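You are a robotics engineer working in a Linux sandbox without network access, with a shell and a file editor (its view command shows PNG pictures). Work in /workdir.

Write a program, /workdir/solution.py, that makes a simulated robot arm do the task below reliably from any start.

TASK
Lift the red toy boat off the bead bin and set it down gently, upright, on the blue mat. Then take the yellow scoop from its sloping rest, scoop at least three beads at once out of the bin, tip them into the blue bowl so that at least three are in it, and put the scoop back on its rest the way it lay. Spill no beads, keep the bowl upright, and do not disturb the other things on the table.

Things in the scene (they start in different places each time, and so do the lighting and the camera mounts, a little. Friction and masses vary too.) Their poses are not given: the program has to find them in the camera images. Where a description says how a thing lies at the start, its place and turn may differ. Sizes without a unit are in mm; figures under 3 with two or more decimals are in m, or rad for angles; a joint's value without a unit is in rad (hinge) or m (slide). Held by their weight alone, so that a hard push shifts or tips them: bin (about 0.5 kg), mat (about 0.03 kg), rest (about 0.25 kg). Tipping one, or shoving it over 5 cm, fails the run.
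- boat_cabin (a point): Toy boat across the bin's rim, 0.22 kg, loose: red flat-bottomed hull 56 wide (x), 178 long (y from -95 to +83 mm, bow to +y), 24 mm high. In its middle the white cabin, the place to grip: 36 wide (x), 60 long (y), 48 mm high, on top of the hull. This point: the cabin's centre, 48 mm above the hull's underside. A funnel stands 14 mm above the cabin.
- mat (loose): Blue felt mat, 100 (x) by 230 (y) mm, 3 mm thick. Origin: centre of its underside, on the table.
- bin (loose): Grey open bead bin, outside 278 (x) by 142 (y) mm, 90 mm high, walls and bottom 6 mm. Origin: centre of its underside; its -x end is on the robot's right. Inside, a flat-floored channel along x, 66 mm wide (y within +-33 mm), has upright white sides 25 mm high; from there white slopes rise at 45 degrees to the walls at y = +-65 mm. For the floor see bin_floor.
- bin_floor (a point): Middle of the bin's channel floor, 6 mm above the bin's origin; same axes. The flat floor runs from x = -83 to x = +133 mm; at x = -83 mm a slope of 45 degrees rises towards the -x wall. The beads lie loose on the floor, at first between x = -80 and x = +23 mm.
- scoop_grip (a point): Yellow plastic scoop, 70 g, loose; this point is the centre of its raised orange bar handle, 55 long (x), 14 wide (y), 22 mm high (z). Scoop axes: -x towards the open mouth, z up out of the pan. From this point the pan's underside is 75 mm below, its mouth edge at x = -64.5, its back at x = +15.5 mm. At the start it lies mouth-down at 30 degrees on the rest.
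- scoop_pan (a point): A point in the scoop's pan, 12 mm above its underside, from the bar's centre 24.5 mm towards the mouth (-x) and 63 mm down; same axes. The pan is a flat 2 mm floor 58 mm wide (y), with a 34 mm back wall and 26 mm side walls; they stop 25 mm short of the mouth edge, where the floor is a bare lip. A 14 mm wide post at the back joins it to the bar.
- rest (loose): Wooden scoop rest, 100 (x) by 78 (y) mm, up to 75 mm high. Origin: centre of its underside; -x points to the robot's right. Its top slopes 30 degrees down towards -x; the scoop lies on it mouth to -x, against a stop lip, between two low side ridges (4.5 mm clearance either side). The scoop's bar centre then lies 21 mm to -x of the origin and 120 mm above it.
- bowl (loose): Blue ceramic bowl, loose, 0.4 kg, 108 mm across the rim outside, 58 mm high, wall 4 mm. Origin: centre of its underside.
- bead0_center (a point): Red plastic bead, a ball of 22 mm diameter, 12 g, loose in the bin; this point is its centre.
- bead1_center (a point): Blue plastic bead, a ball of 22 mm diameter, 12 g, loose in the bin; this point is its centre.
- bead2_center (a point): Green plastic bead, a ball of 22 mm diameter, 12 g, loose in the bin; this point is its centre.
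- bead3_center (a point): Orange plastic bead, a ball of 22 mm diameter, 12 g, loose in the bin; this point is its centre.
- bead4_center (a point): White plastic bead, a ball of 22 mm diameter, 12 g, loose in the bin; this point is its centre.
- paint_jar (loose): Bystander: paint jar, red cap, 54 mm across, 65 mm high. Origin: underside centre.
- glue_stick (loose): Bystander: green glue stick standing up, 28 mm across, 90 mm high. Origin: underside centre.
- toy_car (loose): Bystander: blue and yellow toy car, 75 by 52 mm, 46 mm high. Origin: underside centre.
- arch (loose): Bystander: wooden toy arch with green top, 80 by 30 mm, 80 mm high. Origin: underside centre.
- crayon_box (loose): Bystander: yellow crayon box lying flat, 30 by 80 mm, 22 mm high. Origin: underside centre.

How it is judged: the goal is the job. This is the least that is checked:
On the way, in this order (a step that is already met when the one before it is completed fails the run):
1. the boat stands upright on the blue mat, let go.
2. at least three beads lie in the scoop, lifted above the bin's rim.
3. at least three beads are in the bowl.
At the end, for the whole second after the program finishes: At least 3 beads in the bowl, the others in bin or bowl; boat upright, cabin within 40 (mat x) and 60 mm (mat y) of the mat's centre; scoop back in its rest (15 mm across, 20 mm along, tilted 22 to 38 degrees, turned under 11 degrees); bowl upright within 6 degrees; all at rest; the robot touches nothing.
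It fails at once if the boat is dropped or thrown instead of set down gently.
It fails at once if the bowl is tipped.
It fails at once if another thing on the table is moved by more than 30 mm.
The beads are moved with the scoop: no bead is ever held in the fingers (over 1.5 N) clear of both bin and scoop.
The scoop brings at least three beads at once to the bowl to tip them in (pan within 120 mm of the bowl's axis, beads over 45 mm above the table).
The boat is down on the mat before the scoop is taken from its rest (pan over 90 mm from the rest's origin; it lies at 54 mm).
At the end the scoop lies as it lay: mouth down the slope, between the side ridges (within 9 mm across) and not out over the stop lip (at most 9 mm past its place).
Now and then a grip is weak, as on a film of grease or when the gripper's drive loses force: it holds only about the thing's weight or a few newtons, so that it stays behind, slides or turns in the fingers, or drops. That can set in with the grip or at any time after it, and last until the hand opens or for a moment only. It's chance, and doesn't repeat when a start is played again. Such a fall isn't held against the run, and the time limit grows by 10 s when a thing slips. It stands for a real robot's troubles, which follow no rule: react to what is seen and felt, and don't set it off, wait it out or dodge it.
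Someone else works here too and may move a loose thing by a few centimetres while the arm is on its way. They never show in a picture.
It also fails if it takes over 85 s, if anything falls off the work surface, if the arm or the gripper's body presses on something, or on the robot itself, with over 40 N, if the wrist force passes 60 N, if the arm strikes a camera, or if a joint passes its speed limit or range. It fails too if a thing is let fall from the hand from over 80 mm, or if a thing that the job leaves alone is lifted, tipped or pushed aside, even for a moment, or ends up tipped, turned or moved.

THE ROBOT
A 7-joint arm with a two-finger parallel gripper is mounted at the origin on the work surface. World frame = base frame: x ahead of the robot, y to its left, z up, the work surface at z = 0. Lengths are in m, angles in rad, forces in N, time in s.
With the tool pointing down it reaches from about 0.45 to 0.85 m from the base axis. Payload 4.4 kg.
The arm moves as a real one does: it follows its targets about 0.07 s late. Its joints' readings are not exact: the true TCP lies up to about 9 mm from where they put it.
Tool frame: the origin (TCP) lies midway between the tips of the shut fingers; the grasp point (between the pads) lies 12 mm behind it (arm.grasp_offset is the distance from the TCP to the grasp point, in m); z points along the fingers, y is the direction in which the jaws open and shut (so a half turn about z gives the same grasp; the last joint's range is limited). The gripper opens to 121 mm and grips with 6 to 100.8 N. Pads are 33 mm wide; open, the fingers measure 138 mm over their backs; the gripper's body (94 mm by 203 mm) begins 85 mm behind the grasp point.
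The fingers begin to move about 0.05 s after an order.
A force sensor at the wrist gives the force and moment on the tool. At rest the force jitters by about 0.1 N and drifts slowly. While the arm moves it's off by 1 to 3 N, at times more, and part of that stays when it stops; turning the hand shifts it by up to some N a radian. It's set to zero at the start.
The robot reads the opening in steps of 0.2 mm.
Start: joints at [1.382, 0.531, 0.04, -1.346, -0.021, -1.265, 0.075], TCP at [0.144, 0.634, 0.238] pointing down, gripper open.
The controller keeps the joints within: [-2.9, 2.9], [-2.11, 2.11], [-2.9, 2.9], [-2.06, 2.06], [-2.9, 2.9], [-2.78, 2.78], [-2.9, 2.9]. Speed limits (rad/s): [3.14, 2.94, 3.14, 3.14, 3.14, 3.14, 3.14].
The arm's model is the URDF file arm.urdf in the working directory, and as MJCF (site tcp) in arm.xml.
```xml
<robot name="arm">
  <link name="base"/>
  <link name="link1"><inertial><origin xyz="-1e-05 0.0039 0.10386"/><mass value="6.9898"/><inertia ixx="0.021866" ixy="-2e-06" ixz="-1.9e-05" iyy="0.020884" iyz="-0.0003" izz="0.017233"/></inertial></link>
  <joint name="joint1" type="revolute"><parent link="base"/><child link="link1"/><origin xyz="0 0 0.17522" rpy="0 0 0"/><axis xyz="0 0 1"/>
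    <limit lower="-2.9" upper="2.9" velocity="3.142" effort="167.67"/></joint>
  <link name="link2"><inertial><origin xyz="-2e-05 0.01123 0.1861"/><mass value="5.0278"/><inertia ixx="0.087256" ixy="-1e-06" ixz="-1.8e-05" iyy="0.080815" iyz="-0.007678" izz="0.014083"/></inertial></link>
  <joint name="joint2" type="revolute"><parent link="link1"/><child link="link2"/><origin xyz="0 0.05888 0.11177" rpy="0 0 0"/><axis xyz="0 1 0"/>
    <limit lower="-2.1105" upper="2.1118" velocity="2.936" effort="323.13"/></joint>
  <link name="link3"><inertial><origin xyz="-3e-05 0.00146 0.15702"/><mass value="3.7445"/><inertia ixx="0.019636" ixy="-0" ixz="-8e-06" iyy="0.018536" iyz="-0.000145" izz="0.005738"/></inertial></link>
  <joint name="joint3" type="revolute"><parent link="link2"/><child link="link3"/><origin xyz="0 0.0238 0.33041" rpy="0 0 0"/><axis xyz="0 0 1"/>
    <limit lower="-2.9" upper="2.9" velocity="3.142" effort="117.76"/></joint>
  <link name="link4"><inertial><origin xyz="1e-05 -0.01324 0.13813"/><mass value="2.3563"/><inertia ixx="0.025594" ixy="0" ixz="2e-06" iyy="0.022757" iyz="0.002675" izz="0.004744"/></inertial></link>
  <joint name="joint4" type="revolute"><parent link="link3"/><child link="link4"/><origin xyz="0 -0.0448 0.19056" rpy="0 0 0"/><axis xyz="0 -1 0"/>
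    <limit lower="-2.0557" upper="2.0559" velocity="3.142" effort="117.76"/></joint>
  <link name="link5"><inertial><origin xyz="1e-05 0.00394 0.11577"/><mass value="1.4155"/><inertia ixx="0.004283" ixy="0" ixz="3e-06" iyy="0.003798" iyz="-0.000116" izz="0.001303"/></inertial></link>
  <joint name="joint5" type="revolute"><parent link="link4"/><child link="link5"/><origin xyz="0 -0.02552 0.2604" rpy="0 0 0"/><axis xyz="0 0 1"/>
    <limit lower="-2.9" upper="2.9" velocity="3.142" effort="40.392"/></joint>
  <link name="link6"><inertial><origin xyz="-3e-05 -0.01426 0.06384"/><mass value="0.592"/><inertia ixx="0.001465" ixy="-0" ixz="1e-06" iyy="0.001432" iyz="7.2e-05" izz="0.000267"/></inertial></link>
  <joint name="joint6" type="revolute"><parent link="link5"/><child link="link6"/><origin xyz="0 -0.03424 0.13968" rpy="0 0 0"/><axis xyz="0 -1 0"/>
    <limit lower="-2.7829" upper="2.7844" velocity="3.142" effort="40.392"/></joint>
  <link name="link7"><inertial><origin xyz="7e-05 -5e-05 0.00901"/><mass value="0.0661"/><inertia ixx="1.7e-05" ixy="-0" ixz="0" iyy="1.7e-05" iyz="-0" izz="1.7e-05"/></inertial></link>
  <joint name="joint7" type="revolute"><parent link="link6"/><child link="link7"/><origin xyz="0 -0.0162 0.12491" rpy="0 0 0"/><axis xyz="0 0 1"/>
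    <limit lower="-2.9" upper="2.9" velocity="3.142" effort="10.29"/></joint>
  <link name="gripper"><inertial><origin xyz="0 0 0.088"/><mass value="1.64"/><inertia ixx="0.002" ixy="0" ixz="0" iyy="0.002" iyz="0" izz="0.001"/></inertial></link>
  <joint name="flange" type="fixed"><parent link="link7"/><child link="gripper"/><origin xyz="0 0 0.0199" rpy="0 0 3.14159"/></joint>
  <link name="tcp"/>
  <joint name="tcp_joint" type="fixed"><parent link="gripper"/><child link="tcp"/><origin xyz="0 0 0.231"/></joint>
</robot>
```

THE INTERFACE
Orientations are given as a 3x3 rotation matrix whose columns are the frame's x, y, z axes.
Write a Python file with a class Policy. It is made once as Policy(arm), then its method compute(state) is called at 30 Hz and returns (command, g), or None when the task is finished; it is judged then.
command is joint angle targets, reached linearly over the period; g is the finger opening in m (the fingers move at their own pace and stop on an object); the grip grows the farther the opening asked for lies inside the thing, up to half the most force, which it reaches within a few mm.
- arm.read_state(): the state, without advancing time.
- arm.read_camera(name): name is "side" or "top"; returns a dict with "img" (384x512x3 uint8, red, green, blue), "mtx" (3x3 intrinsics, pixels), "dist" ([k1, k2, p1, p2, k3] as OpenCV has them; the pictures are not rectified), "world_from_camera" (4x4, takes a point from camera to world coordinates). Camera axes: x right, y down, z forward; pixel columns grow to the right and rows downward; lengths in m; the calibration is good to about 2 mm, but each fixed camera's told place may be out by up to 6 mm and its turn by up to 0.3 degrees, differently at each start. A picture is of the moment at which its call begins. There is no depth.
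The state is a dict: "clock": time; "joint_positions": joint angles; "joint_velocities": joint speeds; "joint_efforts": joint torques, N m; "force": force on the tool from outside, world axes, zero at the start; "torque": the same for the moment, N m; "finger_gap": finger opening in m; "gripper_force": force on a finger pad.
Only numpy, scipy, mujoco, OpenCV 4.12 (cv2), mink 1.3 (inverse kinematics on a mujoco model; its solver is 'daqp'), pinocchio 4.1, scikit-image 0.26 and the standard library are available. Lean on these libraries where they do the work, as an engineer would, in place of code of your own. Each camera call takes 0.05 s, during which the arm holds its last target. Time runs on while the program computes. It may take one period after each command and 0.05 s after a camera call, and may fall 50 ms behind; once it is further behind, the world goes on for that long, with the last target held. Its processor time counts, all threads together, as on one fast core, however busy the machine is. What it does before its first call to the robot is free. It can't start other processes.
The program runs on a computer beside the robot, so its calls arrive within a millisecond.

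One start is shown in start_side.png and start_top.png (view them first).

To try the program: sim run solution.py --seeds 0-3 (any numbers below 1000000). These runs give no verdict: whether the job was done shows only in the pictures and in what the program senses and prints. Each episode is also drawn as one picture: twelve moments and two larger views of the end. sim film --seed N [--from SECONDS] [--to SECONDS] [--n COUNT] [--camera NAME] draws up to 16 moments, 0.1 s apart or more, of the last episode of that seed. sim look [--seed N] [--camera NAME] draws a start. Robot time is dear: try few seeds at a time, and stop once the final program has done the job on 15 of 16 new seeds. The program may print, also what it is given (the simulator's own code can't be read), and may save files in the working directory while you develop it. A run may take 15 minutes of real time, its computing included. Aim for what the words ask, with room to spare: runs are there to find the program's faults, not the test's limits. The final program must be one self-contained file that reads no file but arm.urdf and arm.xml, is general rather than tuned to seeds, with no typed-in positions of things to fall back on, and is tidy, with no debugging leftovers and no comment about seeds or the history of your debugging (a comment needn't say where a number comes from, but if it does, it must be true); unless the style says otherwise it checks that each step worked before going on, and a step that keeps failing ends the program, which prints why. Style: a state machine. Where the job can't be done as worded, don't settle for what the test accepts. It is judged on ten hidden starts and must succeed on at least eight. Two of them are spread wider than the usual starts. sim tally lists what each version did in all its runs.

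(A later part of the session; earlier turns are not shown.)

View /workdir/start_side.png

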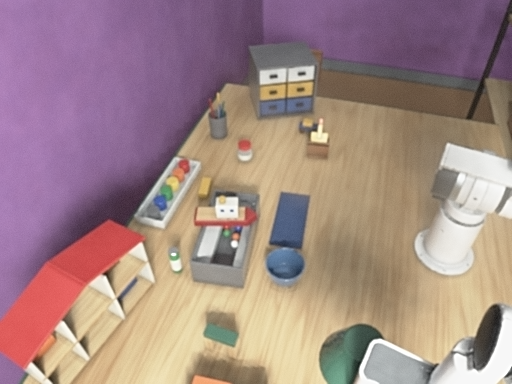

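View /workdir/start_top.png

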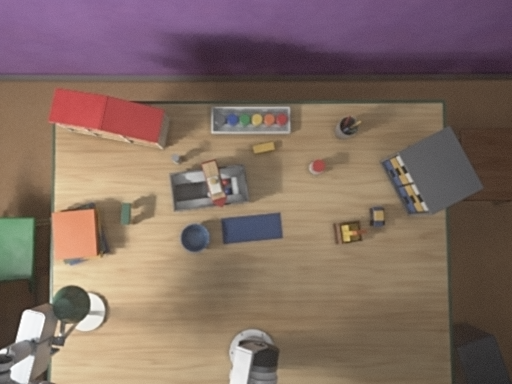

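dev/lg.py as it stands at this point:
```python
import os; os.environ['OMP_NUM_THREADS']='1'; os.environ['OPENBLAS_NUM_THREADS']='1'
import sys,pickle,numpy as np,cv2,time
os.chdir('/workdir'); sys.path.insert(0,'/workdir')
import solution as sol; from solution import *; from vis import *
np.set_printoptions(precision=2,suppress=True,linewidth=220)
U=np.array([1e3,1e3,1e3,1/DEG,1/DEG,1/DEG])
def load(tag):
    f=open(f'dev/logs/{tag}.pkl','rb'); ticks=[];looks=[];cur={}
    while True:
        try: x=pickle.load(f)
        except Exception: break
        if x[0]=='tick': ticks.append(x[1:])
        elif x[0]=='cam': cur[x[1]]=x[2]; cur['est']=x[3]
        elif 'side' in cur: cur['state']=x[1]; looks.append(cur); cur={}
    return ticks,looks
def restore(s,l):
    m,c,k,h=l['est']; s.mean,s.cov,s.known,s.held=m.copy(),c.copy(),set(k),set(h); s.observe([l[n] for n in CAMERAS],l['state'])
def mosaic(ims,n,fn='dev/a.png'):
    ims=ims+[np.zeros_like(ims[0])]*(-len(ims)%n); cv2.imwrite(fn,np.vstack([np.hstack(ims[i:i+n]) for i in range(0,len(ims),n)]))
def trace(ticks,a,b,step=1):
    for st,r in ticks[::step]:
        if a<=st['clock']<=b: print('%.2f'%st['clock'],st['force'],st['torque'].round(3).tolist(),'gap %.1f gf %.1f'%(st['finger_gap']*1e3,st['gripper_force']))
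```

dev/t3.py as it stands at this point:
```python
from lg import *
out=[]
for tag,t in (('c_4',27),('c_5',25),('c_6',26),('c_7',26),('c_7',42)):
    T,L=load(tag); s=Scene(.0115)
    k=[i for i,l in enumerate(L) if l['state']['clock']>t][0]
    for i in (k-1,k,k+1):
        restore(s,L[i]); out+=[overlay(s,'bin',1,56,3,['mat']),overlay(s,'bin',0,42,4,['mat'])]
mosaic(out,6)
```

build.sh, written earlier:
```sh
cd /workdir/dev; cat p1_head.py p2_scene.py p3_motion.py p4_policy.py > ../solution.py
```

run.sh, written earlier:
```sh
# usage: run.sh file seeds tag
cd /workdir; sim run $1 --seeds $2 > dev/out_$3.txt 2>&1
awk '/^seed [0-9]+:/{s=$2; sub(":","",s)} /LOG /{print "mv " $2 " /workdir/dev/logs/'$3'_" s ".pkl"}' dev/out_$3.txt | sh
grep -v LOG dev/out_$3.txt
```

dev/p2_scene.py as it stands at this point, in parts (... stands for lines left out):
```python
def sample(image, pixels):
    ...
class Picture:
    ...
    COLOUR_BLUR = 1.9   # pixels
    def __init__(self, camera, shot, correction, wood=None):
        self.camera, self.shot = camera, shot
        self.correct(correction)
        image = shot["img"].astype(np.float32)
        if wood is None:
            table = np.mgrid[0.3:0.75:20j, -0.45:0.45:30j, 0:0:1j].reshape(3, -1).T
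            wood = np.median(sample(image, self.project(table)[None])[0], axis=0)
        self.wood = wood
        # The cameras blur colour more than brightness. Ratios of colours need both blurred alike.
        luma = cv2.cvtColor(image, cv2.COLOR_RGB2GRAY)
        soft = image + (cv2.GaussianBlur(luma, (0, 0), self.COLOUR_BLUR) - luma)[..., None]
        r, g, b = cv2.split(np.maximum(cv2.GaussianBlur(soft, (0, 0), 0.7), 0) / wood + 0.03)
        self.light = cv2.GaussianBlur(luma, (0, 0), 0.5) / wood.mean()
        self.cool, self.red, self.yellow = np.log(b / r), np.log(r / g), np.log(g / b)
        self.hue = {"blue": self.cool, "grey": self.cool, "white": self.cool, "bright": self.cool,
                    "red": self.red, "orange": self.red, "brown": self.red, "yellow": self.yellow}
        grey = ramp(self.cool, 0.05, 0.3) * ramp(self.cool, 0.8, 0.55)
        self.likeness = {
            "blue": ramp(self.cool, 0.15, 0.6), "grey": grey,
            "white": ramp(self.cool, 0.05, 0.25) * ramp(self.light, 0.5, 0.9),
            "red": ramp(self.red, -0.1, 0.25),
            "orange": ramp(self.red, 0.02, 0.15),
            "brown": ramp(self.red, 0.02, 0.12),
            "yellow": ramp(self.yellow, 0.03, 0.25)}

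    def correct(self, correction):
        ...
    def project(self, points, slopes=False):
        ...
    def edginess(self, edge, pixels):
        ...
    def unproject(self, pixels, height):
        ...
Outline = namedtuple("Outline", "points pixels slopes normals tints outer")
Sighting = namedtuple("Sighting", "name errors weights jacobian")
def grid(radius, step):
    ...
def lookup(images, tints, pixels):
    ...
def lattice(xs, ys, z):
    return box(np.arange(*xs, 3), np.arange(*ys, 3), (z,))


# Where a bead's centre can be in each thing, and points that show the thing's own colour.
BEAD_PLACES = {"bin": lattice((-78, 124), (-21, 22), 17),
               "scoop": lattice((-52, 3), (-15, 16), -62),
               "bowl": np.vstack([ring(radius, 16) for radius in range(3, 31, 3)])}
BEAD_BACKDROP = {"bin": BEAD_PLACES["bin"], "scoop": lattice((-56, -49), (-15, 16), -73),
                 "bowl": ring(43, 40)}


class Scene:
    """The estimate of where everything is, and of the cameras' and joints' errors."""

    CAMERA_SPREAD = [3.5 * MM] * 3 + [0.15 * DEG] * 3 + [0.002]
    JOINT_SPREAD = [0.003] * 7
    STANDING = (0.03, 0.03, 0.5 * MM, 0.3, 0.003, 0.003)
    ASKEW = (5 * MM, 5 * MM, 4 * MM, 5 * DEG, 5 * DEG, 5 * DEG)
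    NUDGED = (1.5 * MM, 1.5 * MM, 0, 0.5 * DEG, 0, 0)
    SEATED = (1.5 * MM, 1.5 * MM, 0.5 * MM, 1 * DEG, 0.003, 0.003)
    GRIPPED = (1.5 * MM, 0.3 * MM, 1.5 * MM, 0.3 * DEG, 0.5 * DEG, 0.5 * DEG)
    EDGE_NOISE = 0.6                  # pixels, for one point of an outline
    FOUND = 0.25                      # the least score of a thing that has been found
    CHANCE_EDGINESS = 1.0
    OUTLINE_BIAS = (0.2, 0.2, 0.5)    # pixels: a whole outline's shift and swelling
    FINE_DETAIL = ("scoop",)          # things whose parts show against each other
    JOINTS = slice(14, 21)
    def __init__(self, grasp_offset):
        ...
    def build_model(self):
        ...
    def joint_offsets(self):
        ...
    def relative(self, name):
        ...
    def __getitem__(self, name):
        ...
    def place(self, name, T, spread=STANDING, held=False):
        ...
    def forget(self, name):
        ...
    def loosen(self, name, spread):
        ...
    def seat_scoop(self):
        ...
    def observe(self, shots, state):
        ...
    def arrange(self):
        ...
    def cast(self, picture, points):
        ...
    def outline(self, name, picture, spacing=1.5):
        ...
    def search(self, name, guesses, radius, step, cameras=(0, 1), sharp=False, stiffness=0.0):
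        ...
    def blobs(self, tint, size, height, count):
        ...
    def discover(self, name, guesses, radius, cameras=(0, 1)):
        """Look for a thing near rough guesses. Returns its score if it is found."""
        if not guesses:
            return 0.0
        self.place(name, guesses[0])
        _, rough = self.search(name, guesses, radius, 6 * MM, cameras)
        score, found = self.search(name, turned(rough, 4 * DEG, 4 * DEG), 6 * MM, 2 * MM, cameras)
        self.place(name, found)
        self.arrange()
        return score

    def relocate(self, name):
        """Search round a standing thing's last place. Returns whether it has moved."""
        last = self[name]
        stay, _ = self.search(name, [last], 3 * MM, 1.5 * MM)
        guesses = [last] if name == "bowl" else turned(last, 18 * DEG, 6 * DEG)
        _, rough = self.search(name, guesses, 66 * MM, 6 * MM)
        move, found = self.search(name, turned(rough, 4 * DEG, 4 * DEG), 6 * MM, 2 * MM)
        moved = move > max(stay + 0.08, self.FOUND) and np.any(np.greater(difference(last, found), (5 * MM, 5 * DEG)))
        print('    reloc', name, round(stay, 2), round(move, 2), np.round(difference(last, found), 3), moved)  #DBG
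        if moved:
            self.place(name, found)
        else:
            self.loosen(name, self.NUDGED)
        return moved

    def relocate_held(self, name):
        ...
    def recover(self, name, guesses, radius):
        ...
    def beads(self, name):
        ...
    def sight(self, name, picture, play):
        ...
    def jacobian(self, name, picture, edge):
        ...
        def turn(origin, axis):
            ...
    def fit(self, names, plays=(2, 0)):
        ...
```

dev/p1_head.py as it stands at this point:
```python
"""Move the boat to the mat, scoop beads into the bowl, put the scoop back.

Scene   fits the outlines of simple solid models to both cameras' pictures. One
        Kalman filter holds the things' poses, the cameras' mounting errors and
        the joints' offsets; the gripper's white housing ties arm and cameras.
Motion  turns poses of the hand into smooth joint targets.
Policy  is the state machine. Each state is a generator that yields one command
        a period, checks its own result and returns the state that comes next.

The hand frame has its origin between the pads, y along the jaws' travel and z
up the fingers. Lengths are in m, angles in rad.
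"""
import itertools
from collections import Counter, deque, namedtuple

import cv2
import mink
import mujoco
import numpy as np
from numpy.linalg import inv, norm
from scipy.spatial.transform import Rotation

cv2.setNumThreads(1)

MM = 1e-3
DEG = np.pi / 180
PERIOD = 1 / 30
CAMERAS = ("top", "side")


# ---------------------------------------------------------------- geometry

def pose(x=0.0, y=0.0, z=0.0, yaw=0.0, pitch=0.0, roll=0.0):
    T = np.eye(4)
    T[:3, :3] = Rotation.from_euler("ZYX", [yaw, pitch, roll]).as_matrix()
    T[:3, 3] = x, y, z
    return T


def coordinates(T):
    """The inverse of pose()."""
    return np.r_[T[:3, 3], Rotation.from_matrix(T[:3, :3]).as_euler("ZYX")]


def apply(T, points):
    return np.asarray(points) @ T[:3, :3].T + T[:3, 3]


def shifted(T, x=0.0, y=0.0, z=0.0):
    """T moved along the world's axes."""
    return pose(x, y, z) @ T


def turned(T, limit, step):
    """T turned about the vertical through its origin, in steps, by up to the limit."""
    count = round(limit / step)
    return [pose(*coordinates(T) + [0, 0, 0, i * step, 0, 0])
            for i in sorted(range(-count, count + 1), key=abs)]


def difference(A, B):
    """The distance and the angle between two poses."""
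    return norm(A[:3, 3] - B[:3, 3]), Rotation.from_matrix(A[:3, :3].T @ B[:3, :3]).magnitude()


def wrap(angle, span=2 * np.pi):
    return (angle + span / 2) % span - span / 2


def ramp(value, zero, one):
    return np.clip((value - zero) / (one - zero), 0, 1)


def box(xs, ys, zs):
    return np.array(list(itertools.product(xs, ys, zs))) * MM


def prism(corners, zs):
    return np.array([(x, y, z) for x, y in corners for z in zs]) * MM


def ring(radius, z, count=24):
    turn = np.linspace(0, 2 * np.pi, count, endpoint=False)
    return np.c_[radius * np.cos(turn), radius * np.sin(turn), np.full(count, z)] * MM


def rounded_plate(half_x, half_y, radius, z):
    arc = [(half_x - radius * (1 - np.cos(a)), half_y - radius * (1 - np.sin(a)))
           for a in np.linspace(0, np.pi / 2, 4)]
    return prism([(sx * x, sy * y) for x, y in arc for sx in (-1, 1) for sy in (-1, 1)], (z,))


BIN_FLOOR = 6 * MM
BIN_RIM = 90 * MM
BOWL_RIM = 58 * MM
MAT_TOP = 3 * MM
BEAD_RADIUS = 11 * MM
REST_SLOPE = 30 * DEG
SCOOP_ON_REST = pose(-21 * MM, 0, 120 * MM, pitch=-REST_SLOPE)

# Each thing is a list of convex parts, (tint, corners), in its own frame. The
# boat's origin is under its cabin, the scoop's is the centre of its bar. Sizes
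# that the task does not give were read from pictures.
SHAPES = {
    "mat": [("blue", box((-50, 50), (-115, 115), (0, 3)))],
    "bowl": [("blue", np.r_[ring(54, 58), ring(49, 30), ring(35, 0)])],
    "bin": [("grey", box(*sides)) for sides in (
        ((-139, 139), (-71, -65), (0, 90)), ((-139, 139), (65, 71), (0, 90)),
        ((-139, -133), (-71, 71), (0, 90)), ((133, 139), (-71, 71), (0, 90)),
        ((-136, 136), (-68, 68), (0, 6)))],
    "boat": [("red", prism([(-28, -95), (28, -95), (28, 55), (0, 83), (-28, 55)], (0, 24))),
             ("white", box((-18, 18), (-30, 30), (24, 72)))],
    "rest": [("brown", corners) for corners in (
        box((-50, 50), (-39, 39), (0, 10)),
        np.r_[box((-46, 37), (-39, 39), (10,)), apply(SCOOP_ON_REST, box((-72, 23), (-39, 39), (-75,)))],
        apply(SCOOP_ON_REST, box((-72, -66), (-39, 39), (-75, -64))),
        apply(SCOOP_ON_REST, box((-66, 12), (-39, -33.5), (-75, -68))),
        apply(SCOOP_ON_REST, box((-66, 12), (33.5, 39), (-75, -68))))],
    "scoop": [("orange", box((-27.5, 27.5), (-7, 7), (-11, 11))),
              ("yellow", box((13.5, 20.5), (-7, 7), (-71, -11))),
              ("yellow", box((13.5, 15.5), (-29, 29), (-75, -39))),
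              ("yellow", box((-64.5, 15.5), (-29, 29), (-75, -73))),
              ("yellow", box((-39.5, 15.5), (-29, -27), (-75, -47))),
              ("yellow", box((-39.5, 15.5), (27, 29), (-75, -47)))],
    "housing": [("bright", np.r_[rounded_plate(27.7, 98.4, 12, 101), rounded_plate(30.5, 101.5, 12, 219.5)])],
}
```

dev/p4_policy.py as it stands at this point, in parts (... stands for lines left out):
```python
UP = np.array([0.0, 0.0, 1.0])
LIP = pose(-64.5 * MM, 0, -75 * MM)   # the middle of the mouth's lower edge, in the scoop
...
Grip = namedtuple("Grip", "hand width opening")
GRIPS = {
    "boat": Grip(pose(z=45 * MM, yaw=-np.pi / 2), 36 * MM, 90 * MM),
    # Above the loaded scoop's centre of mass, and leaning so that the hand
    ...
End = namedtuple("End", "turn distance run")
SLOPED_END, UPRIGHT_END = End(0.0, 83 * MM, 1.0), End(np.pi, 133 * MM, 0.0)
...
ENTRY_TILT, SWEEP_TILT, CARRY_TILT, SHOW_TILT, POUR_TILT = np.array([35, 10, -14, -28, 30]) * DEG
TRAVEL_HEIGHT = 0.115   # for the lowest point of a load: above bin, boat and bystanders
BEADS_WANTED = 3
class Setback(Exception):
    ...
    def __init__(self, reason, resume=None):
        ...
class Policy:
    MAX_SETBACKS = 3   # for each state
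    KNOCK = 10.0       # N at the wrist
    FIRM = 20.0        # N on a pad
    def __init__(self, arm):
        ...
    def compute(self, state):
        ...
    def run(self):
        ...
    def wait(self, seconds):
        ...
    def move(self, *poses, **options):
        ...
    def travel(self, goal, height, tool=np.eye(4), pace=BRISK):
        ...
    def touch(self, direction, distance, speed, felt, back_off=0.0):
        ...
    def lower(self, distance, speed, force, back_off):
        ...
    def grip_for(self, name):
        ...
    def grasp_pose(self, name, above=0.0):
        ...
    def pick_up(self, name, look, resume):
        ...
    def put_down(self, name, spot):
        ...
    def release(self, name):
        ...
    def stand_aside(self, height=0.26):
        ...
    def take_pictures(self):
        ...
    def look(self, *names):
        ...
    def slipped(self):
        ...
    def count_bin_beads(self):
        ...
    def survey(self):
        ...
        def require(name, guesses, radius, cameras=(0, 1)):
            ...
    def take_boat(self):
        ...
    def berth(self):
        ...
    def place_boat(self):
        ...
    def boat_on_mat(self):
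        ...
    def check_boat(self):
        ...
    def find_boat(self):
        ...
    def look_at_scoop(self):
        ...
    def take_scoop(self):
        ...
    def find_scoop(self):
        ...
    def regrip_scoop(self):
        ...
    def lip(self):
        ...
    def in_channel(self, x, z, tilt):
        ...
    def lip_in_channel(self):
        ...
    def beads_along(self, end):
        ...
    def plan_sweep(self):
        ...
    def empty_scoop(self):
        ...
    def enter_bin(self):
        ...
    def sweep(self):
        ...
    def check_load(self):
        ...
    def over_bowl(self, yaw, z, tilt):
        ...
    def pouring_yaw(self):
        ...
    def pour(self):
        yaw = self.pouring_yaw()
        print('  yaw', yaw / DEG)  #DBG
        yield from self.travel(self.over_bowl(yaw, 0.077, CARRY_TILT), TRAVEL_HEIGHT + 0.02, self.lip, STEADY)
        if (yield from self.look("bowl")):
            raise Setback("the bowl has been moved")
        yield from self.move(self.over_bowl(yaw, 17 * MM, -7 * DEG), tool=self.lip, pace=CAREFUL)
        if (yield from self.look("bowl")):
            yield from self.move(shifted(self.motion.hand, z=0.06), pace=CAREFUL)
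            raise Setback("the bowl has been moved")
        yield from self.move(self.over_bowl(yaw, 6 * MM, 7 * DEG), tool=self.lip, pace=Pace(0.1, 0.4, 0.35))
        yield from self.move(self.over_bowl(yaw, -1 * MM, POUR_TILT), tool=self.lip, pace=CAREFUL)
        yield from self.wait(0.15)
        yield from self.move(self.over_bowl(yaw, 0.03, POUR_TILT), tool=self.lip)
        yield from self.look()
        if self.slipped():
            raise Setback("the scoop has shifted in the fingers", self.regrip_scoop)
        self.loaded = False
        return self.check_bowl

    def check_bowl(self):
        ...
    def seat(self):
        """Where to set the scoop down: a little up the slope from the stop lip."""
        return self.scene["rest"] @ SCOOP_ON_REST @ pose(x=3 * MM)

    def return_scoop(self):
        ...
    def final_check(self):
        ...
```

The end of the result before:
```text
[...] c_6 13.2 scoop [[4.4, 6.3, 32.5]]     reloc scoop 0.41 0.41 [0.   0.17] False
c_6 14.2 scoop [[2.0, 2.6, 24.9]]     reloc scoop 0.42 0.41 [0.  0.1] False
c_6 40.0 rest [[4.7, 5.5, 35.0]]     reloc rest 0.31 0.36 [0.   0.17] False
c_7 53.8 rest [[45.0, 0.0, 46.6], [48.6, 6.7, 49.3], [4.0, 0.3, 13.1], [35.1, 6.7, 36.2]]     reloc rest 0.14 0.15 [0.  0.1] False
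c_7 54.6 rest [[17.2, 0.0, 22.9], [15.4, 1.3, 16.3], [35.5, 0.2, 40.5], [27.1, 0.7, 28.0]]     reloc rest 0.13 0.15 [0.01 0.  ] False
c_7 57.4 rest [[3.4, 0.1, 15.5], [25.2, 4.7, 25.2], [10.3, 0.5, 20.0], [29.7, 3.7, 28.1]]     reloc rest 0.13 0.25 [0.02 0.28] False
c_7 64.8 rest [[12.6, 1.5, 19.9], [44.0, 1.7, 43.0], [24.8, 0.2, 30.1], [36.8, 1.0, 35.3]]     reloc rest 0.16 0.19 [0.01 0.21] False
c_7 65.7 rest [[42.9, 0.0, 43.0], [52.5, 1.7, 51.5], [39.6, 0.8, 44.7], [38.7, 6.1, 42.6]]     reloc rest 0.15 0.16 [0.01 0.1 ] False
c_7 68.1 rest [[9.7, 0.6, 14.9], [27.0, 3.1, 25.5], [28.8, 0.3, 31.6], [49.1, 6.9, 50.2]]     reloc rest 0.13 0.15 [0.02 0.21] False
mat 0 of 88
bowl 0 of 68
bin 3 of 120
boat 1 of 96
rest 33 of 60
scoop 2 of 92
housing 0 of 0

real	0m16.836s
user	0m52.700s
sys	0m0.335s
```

```bash
cd /workdir/dev; cat > t3.py <<'E'
from lg import *
rows=[]
f=lambda a,lo,hi: cv2.applyColorMap((np.clip((a-lo)/(hi-lo),0,1)*255).astype(np.uint8),cv2.COLORMAP_TURBO)
for tag,t in (('c_7',53),('c_7',54.5),('c_4',37),('c_5',37),('b_1',34)):
    T,L=load(tag); s=Scene(.0115); l=[l for l in L if l['state']['clock']>t][0]; restore(s,l); row=[]
    for c in (1,0):
        p=s.pictures[c]; u=p.project(apply(s['rest'],[[0,0,.04]]))[0].astype(int); sl=(slice(u[1]-30,u[1]+30),slice(u[0]-30,u[0]+30))
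        row+=[overlay(s,'rest',c,30,5,['rest'])]+[cv2.resize(x[sl],(300,300)) for x in (f(p.red,-.15,.25),f(-p.cool,-.2,.5))]
    rows+=row
mosaic(rows,6)
E
python t3.py
```

View /workdir/dev/a.png

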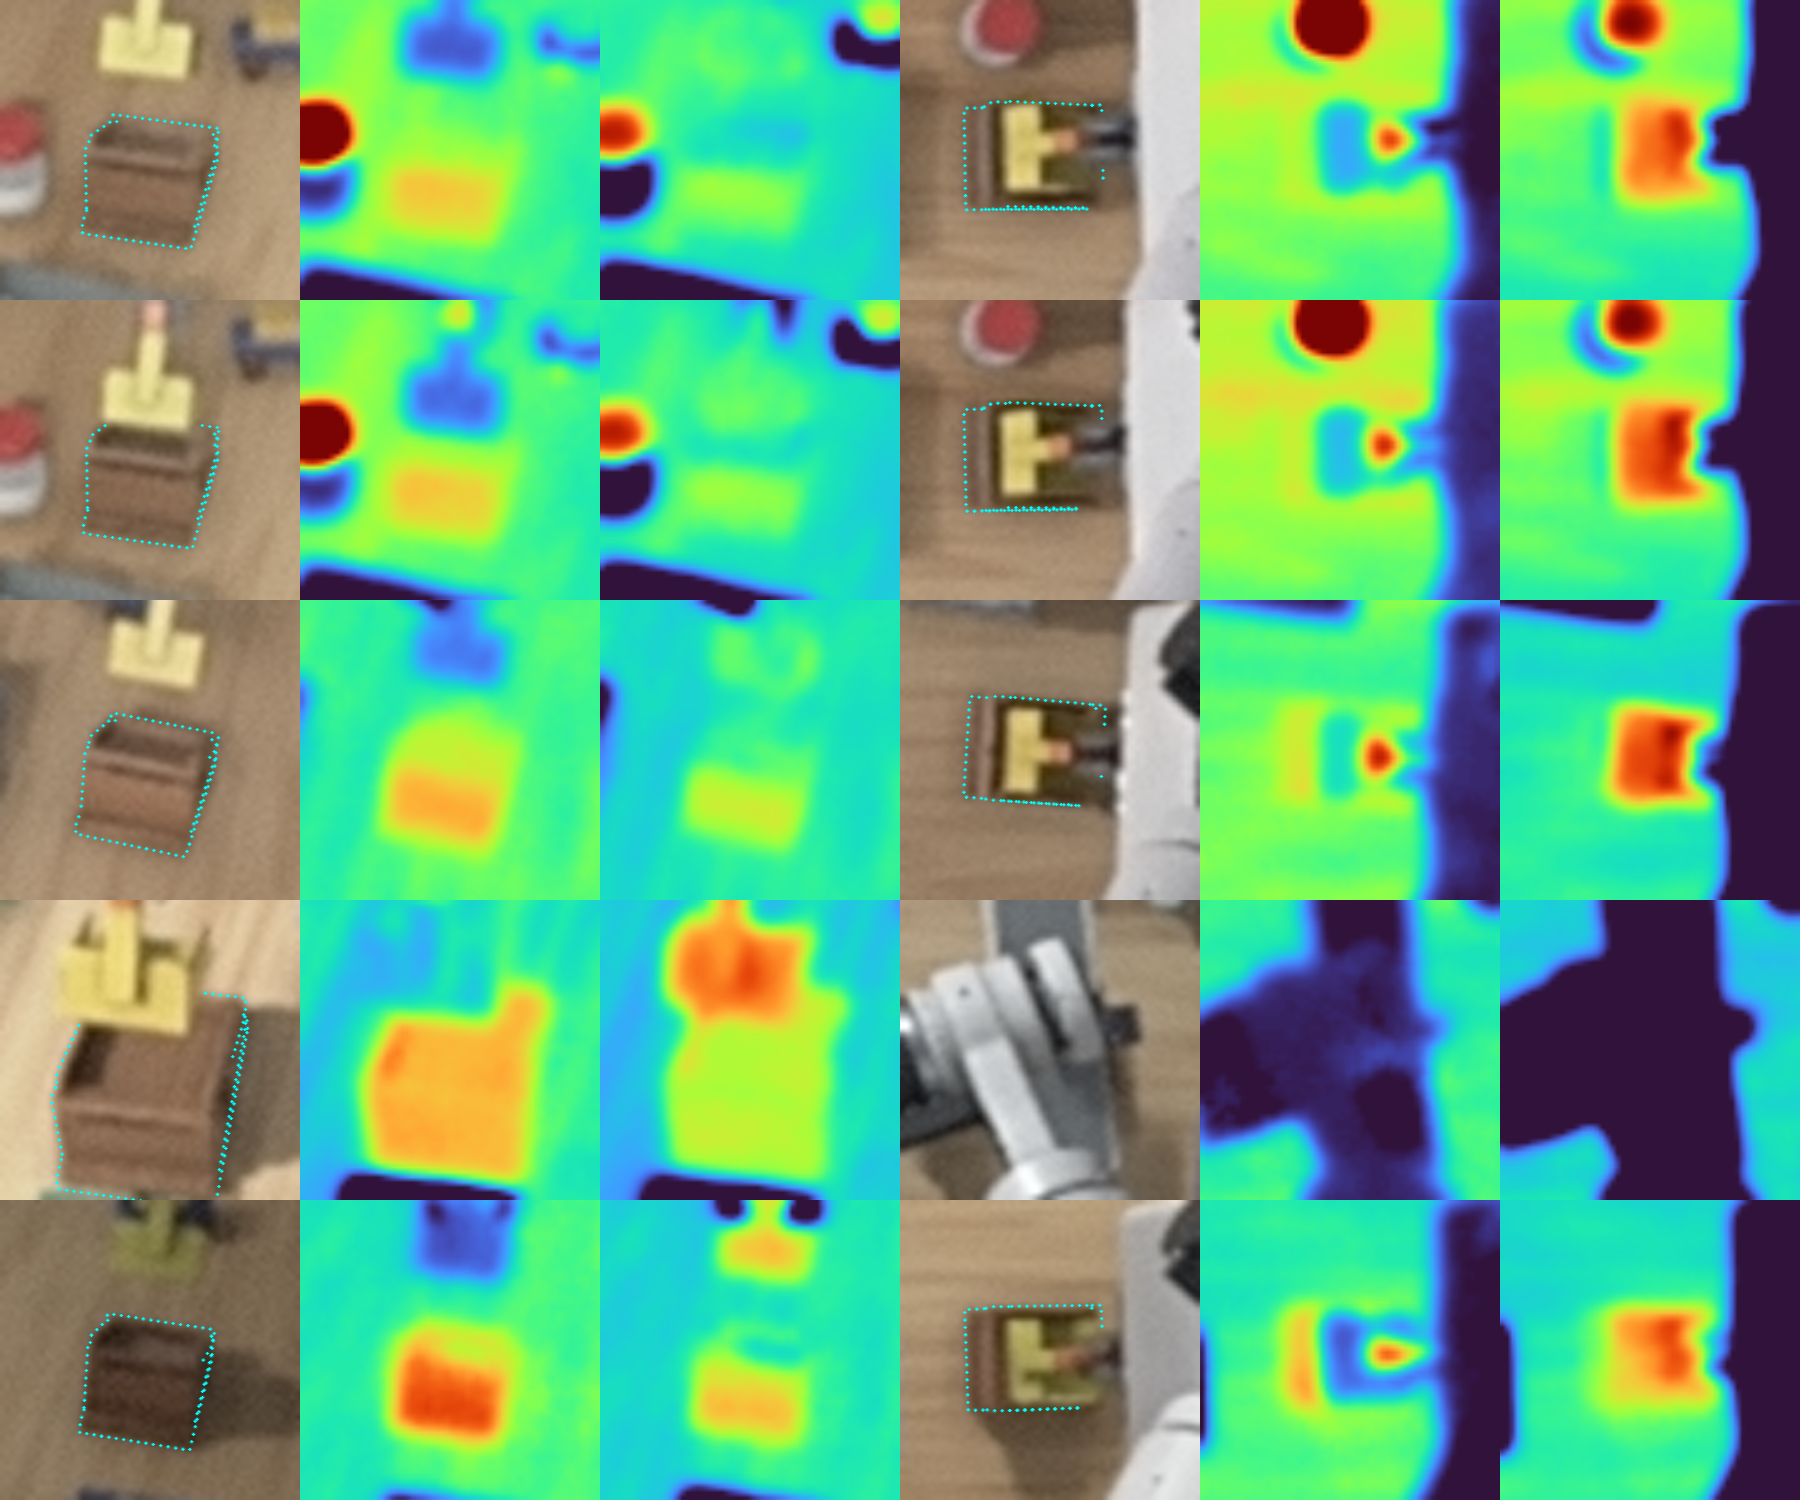

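```bash
cd /workdir/dev; python - <<'E'
s=open('p2_scene.py').read()
a=s.index('        stay, _ = self.search(name, [last], 3 * MM, 1.5 * MM)'); b=s.index('        if moved:\n')
s=s[:a]+'''        stay, _ = self.search(name, [last], 3 * MM, 1.5 * MM, sharp=True)
        turn = 0 if name == "bowl" else 1
        tint, rough = self.search(name, turned(last, turn * 18 * DEG, 6 * DEG), 66 * MM, 6 * MM)
        rough = [*turned(rough, turn * 9 * DEG, 3 * DEG), pose(*rough[:3, 3], *coordinates(last)[3:])]
        move, found = self.search(name, rough, 10 * MM, 2 * MM, sharp=True)
        distance, angle = difference(last, found)
        moved = tint > 0.2 and move > stay + max(1.5, 0.12 * move) and (distance > 4 * MM or angle > 4 * DEG)
        print('    reloc', name, round(tint, 2), round(stay, 1), round(move, 1), np.round(difference(last, found), 3), moved)  #DBG
'''+s[b:]
s=s.replace('''        self.hue = {''','''        brown = self.red - 0.2 * np.log(g)
        self.hue = {''').replace('"brown": self.red,','"brown": brown,').replace('ramp(self.red, 0.02, 0.12)','ramp(brown - cv2.blur(np.clip(brown, -0.2, 0.3), (61, 61)), 0.0, 0.15)')
open('p2_scene.py','w').write(s)
E
sh build.sh; time python t9.py "[('b',i) for i in range(4)]+[('c',i) for i in range(4,8)]"
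```

```text
c_4 37.9 rest [[17.6, 0.1, 23.1], [17.5, 0.1, 37.3], [17.5, 0.1, 40.8], [17.6, 0.1, 47.5]]     reloc rest 0.47 3.4 4.2 [0.01 0.  ] False
c_4 38.8 rest [[9.2, 0.0, 33.7], [8.0, 0.4, 43.6], [8.4, 0.3, 49.4], [8.0, 0.3, 21.6]]     reloc rest 0.46 4.1 4.0 [0. 0.] False
c_5 37.6 rest [[0.7, 2.5, 25.9]]     reloc rest 0.55 2.6 2.4 [0.   0.05] False
c_7 46.0 bowl [[12.1, 0.0, 20.1]]     reloc bowl 0.62 3.5 3.6 [0.01 0.  ] False
c_7 47.1 bowl [[6.0, 0.0, 12.9]]     reloc bowl 0.53 3.5 3.6 [0. 0.] False
c_7 54.6 rest [[84.7, 3.6, 40.5]]     reloc rest 0.28 3.3 3.0 [0. 0.] False
c_7 65.7 rest [[5.5, 1.5, 51.5], [4.0, 1.7, 44.7], [0.9, 2.8, 42.6]]     reloc rest 0.28 0.5 1.9 [0.   0.16] False
c_7 68.1 rest [[92.2, 32.4, 50.2]]     reloc rest 0.27 2.5 3.5 [0.   0.05] False
mat 0 of 88
bowl 2 of 68
bin 0 of 120
boat 0 of 96
rest 14 of 60
scoop 0 of 92
housing 0 of 0

real	0m23.401s
user	1m11.799s
sys	0m0.381s
```

```bash
cd /workdir/dev; python - <<'E'
s=open('p2_scene.py').read()
a=s.index('        stay, _ = self.search(name, [last], 3 * MM, 1.5 * MM, sharp=True)'); b=s.index('        if moved:\n')
s=s[:a]+'''
        def merit(guesses, radius):
            edges, best = self.search(name, guesses, radius, 2 * MM, sharp=True)
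            tint, _ = self.search(name, [best], 2 * MM, 2 * MM)
            return edges + 12 * tint, tint, best

        turn = 0 if name == "bowl" else 1
        stay, _, _ = merit([last], 2 * MM)
        _, rough = self.search(name, turned(last, turn * 18 * DEG, 6 * DEG), 66 * MM, 6 * MM)
        guesses = [pose(*rough[:3, 3], *coordinates(last)[3:]), *turned(rough, turn * 9 * DEG, 3 * DEG)]
        move, tint, found = merit(guesses, 16 * MM if name == "rest" else 8 * MM)
        distance, angle = difference(last, found)
        moved = tint > 0.15 and move > stay + max(1.5, 0.1 * move) and (distance > 4 * MM or angle > 4 * DEG)
        print('    reloc', name, round(tint, 2), round(stay, 1), round(move, 1), np.round(difference(last, found), 3), moved)  #DBG
'''+s[b:]
s=s.replace('FINE_DETAIL = ("scoop",)    ','FINE_DETAIL = ("scoop", "rest")')
open('p2_scene.py','w').write(s)
s=open('p1_head.py').read()
s=s.replace('''        np.r_[box((-46, 37), (-39, 39), (10,)), apply(SCOOP_ON_REST, box((-72, 23), (-39, 39), (-75,)))],
''','''        box((12, 37), (-39, 39), (10, 45)),
        apply(SCOOP_ON_REST, box((-72, 23), (-39, 39), (-81, -75))),
''').replace('box((12, 37), (-39, 39), (10, 45))','np.r_[box((-30, 37), (-39, 39), (10,)), box((37,), (-39, 39), (59,)), box((-30,), (-39, 39), (21,))]')
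open('p1_head.py','w').write(s)
E
sh build.sh; time python t9.py "[('b',i) for i in range(4)]+[('c',i) for i in range(4,8)]"
cat > t3.py <<'E'
from lg import *
rows=[]
for tag,t in (('c_7',44),('c_4',30),('c_5',30),('b_1',27),('c_6',30),('b_0',27)):
    T,L=load(tag); s=Scene(.0115); l=[l for l in L if l['state']['clock']>t][0]; restore(s,l); a=s['rest']; s.place('rest',a); s.fit(['rest'],(2,0,0)); print((coordinates(inv(a)@s['rest'])*U))
    rows+=[wire(s,'rest',1,30,8) if a[1,3]>0 else wire(s,'rest',1,20,12),wire(s,'rest',0,20,12)]
mosaic(rows,4)
E
python t3.py
```

View /workdir/dev/a.png

```text
c_4 37.9 rest [[11.3, 0.1, 23.1], [11.3, 0.2, 37.3], [11.2, 0.1, 40.8], [11.3, 0.1, 47.5]]     reloc rest 0.39 9.0 10.4 [0.02 0.05] False
c_4 38.8 rest [[15.6, 0.7, 33.7], [10.9, 0.2, 43.6], [11.4, 0.0, 49.4], [10.9, 0.3, 21.6]]     reloc rest 0.38 9.5 9.0 [0.01 0.05] False
c_5 38.5 rest [[1.6, 3.4, 14.6], [1.7, 3.8, 37.9], [1.7, 2.9, 22.4], [0.2, 5.4, 16.4]]     reloc rest 0.43 5.5 5.3 [0.  0.1] False
c_7 54.6 rest [[5.9, 0.8, 16.3], [39.1, 0.1, 40.5], [6.2, 0.5, 28.0]]     reloc rest 0.27 6.5 6.1 [0. 0.] False
c_7 65.7 rest [[4.4, 0.1, 43.0], [4.8, 0.1, 44.7]]     reloc rest 0.25 2.6 4.4 [0.   0.16] True
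c_7 68.1 rest [[7.2, 0.8, 14.9], [27.6, 3.2, 25.5], [7.2, 0.8, 31.6], [47.0, 6.8, 50.2]]     reloc rest 0.24 4.5 5.9 [0.   0.05] False
mat 0 of 88
bowl 0 of 68
bin 0 of 120
boat 0 of 96
rest 21 of 60
scoop 0 of 92
housing 0 of 0
[-0.72  0.83  0.11  0.22 -0.06 -0.03]
[ 4.3  -0.53  0.03 -0.96  0.05 -0.  ]
[-0.07  2.28 -0.14 -0.12 -0.04  0.02]
[ 1.55  0.97  0.05 -1.88 -0.1   0.02]
[-0.5   1.04  0.02  0.46  0.04 -0.06]
[ 1.92  1.32  0.01  0.12  0.03 -0.07]

real	0m24.509s
user	1m15.798s
sys	0m0.350s
```

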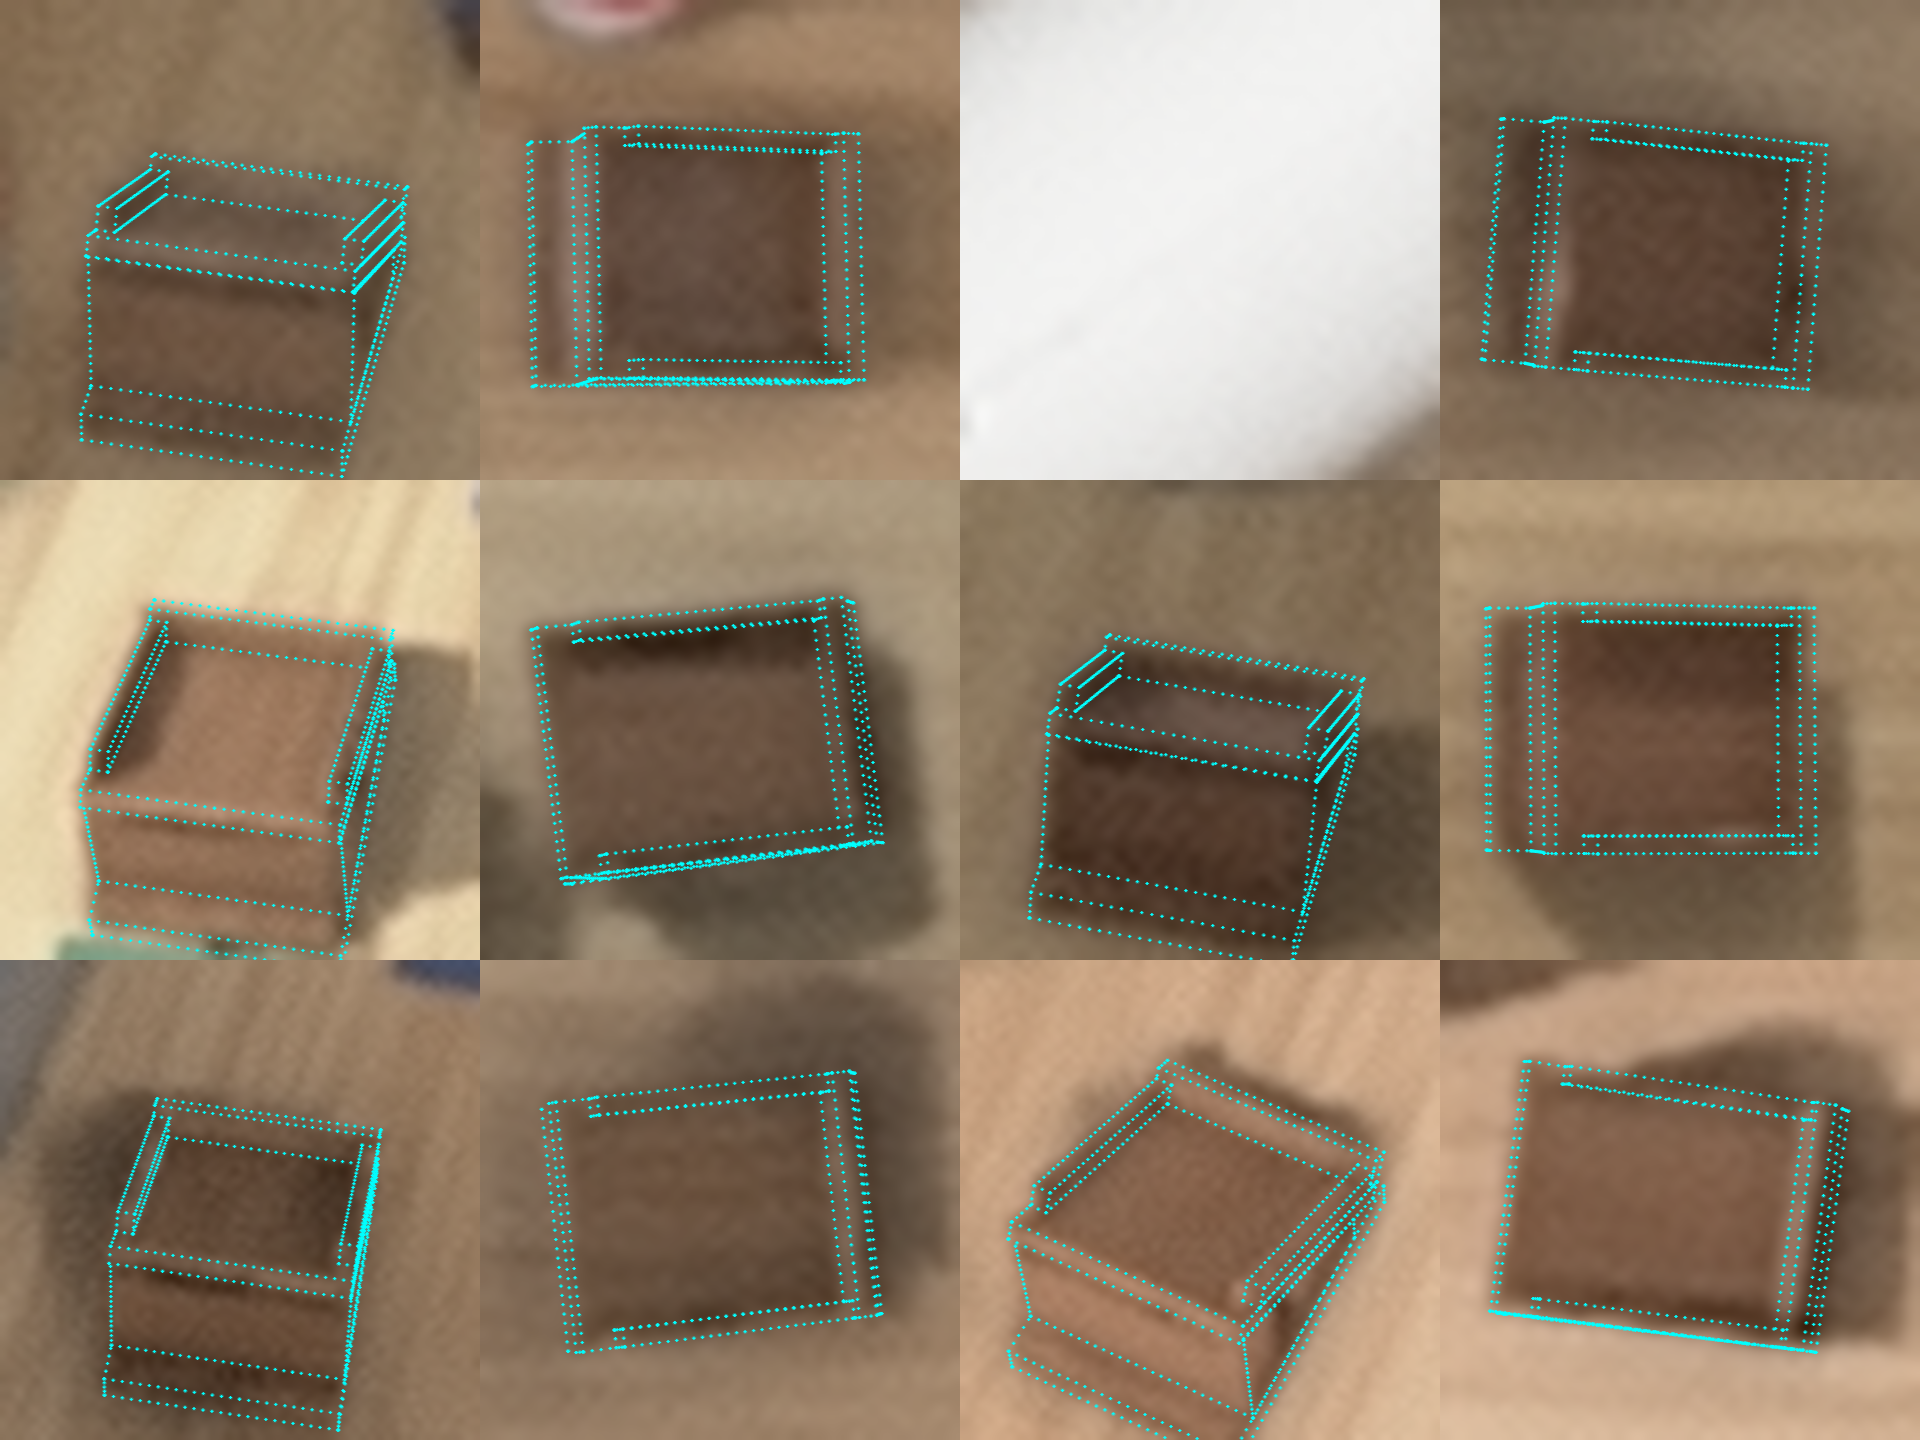

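```bash
cd /workdir/dev; python - <<'E'
s=open('p2_scene.py').read()
s=s.replace('''        moved = tint > 0.15 and move > stay + max(1.5, 0.1 * move) and (distance > 4 * MM or angle > 4 * DEG)
''','''        faint = name == "rest"   # wood on wood: it takes more to believe that it has moved
        moved = (tint > 0.15 and move > stay + max(1.5, 0.1 * move) + 1.5 * faint
                 and (distance > (8 if faint else 4) * MM or angle > 4 * DEG and not faint))
''').replace('''            self.place(name, found)
        else:
            self.loosen(name, self.NUDGED)''','''            self.place(name, found)
        elif not faint:
            self.loosen(name, self.NUDGED)''')
open('p2_scene.py','w').write(s)
s=open('p4_policy.py').read()
s=s.replace('''POUR_TILT), tool=self.lip)
        yield from self.look()''','''POUR_TILT), tool=self.lip)
        yield from self.look("rest")''')
s=s.replace('SCOOP_ON_REST @ pose(x=3 * MM)','SCOOP_ON_REST @ pose(x=4 * MM)')
open('p4_policy.py','w').write(s)
E
sh build.sh; python dry.py 0 | tail -1; sh run.sh dev/rec.py 8-15 d | grep -v 'bead \|reloc.*False\|  look\|^    [0-9.]* [a-z_]*$\|gripped\|options\|printed\|drawn'
```

```text
DRY 38.3 ikerr 0.0 [-0.64  0.16 -0.29 -2.03 -0.63 -1.45 -2.1 ] [ 1.41  0.78  0.04 -1.35  0.44 -0.61  0.11] [1.49 0.98 1.   0.96 0.91 0.85 1.46]
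seed 8: ran (44.2 s, 4.37 s of it while the program computed)
  peaks (forces smoothed over 0.04 s; joint_speed as a share of its limit): {'wrist_N': 5.1, 'joint_speed': 0.72}; upsets: ['mat was moved 16 mm at 6.3 s']
        reloc mat 0.57 5.9 16.8 [0.014 0.   ] True
      touch 10.51 5.8 [0.3 0.2 1.4]
      down boat True 2.70288661172356
      bin beads 5 1.0
      touch 21.52 8.3 [-0.1 -0.1  1.8]
      entry End(turn=0.0, distance=0.083, run=1.0) 0.05700000000000001 (np.float64(0.056943441299066345), np.float64(0.001333436030664173))
      touch 24.02 5.6 [-0.8  2.3  1.4]
      end at -85.59999981003908 1.3334360306641728
      load 3 3 0.9760765550239234
      yaw 90.0
      bin beads 0 1.0
      bowl 5
      touch 41.82 10.8 [-0.4 -0.7  2.8]
      down scoop True -2.2999996333959576
      final [-1.6 -0.5 -2.7  2.2 -1.5  0.4]
seed 9: ran (43.11 s, 4.04 s of it while the program computed)
  peaks (forces smoothed over 0.04 s; joint_speed as a share of its limit): {'wrist_N': 5.24, 'joint_speed': 0.61}; upsets: ['mat was moved 22 mm at 6.2 s']
        reloc mat 0.62 -0.1 14.8 [0.022 0.   ] True
      touch 10.39 5.0 [0.1 0.5 1.6]
      down boat True 3.5025504883666985
      bin beads 5 1.0
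      touch 21.05 6.0 [ 0.  -0.5  5.9]
      entry End(turn=0.0, distance=0.083, run=1.0) 0.05700000000000001 (np.float64(0.05709320184406643), np.float64(0.0036670636400117917))
      touch 23.58 6.0 [-0.   2.8  1.3]
      end at -86.00000017740697 3.6670636400117917
      load 4 4 0.8564593301435407
      yaw 90.0
      bin beads 0 1.0
      bowl 5
      touch 40.74 8.4 [ 0.1 -0.4  2.7]
      down scoop True 0.10000032206601561
      final [ 3.8  0.6  2.4 -0.3  3.1 -0.5]
seed 10: ran (44.72 s, 4.15 s of it while the program computed)
  peaks (forces smoothed over 0.04 s; joint_speed as a share of its limit): {'wrist_N': 6.39, 'joint_speed': 0.58}
      touch 10.94 7.4 [-0.2  0.7  2.3]
      down boat True 1.1033260713156967
      bin beads 5 1.0
      touch 21.62 8.0 [-0.6 -0.3  7.6]
      entry End(turn=0.0, distance=0.083, run=1.0) 0.05700000000000001 (np.float64(0.05701120789998479), np.float64(0.001666713577339024))
      touch 24.16 6.0 [-0.1  2.3  1.8]
      end at -85.99999985475164 1.666713577339024
      load 4 4 0.8899521531100478
      yaw 90.0
      bin beads 0 1.0
      bowl 5
      touch 42.35 10.4 [-0.1 -0.6  1.3]
      down scoop True -1.89999997742403
      final [ 0.6 -0.4 -1.7 -0.2  0.1 -0.2]
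seed 11: ran (52.07 s, 4.67 s of it while the program computed)
  peaks (forces smoothed over 0.04 s; joint_speed as a share of its limit): {'wrist_N': 4.87, 'joint_speed': 0.54}
      touch 11.33 7.0 [-0.4  0.8  2.7]
      down boat True 1.5016511470258682
      bin beads 5 1.0
        reloc held scoop 5.2 8.3 [0.022 0.087] True
      down scoop False -7.79999992826845
    20.3 s, take_scoop: the scoop slid in the fingers
      touch 28.76 7.0 [-0.7 -0.1  2.5]
      entry End(turn=0.0, distance=0.083, run=1.0) 0.05700000000000001 (np.float64(0.057179498187506186), np.float64(0.0026679364445394427))
      touch 31.12 4.0 [-0.6  3.   1.6]
      end at -83.99999956512269 2.6679364445394427
      load 3 3 1.0
      yaw 119.99999999999999
      bin beads 1 1.0
      bowl 4
      touch 49.72 9.8 [ 0.1 -0.5  2.6]
      down scoop True -1.299999973790128
      final [ 0.2 -1.8 -1.6  0.4 -0.4  1.6]
seed 12: ran (45.11 s, 4.21 s of it while the program computed)
  peaks (forces smoothed over 0.04 s; joint_speed as a share of its limit): {'wrist_N': 5.18, 'joint_speed': 0.66}
      touch 10.95 6.6 [-0.3  0.3  1.9]
      down boat True 1.90000032153375
      bin beads 5 1.0
      touch 21.43 6.7 [-0.2 -0.5  3.9]
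      entry End(turn=0.0, distance=0.083, run=1.0) 0.05700000000000001 (np.float64(0.057074483090891436), np.float64(0.003000478165617007))
      touch 24.09 7.6 [0.2 1.1 0.3]
      end at -87.59999961037846 3.000478165617007
      load 4 4 1.0
      yaw 90.0
      bin beads 0 1.0
      bowl 5
      touch 42.73 8.6 [-0.3 -1.2  3.1]
      down scoop True -0.09999990685467808
      final [ 2.8  2.4  3.6  1.1 -0.5 -0.4]
seed 13: ran (45.25 s, 4.35 s of it while the program computed)
  peaks (forces smoothed over 0.04 s; joint_speed as a share of its limit): {'wrist_N': 7.82, 'joint_speed': 0.57}; upsets: ['mat was moved 32 mm at 6.6 s']
        reloc mat 0.79 -8.7 21.4 [0.032 0.   ] True
      touch 11.43 6.4 [-1.6  0.5 10.3]
      down boat True 2.107884636994024
      bin beads 4 0.6352941176470588
      bin beads 5 1.0
      touch 23.16 5.3 [-0.1 -0.4  4.6]
      entry End(turn=0.0, distance=0.083, run=1.0) 0.045 (np.float64(0.04499460292713872), np.float64(0.00433333456546546))
      touch 25.43 4.8 [0.4 2.4 1.8]
      end at -84.79999983365883 4.33333456546546
      load 2 3 0.8755980861244019
      yaw 45.0
      bin beads 0 0.7862745098039216
      bowl 4
      touch 42.89 9.2 [-0.1 -0.6  2.6]
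      down scoop True -0.699998952349068
      final [ 1.7  0.3  2.6  2.1 -1.3 -0.1]
seed 14: ran (44.24 s, 4.08 s of it while the program computed)
  peaks (forces smoothed over 0.04 s; joint_speed as a share of its limit): {'wrist_N': 4.83, 'joint_speed': 0.67}
      touch 10.69 8.2 [-0.3  1.4  3.6]
      down boat True 0.3033432931776646
      bin beads 5 1.0
      touch 21.39 6.3 [-0.  -0.1  2.4]
      entry End(turn=0.0, distance=0.083, run=1.0) 0.05700000000000001 (np.float64(0.05705090375065278), np.float64(0.003333526810271603))
      touch 23.79 4.4 [-0.3  3.3  1.6]
      end at -84.3999999886148 3.333526810271603
      load 3 3 0.937799043062201
      yaw 90.0
      bin beads 1 1.0
      bowl 4
      touch 41.88 9.8 [-0.5 -0.3  4.5]
      down scoop True -1.2999998678608071
      final [-0.2 -0.9 -1.3  1.1 -0.4  1. ]
seed 15: ran (52.25 s, 4.42 s of it while the program computed)
  peaks (forces smoothed over 0.04 s; joint_speed as a share of its limit): {'wrist_N': 5.0, 'joint_speed': 0.61}
        reloc held boat -1.7 0.8 [0.021 0.   ] True
      down boat False -7.79999886876645
    8.8 s, take_boat: the boat slid in the fingers
      touch 17.77 10.4 [ 0.1 -0.4  1.9]
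      down boat True -1.8955769553232962
      bin beads 5 1.0
      touch 28.6 7.7 [ 0.  -0.1  3. ]
      entry End(turn=0.0, distance=0.083, run=1.0) 0.05700000000000001 (np.float64(0.05680379344573876), np.float64(0.0020009965375907546))
      touch 31.0 4.4 [0.3 2.9 1.5]
      end at -84.39999977278708 2.000996537590755
      load 4 4 0.9090909090909091
      yaw 75.0
      bin beads 0 1.0
      bowl 5
      touch 49.88 10.4 [ 0.  -0.5  2.9]
      down scoop True -1.8999999808039236
      final [-1.6 -0.2 -1.2 -1.2 -2.3  0.9]
8 run
```

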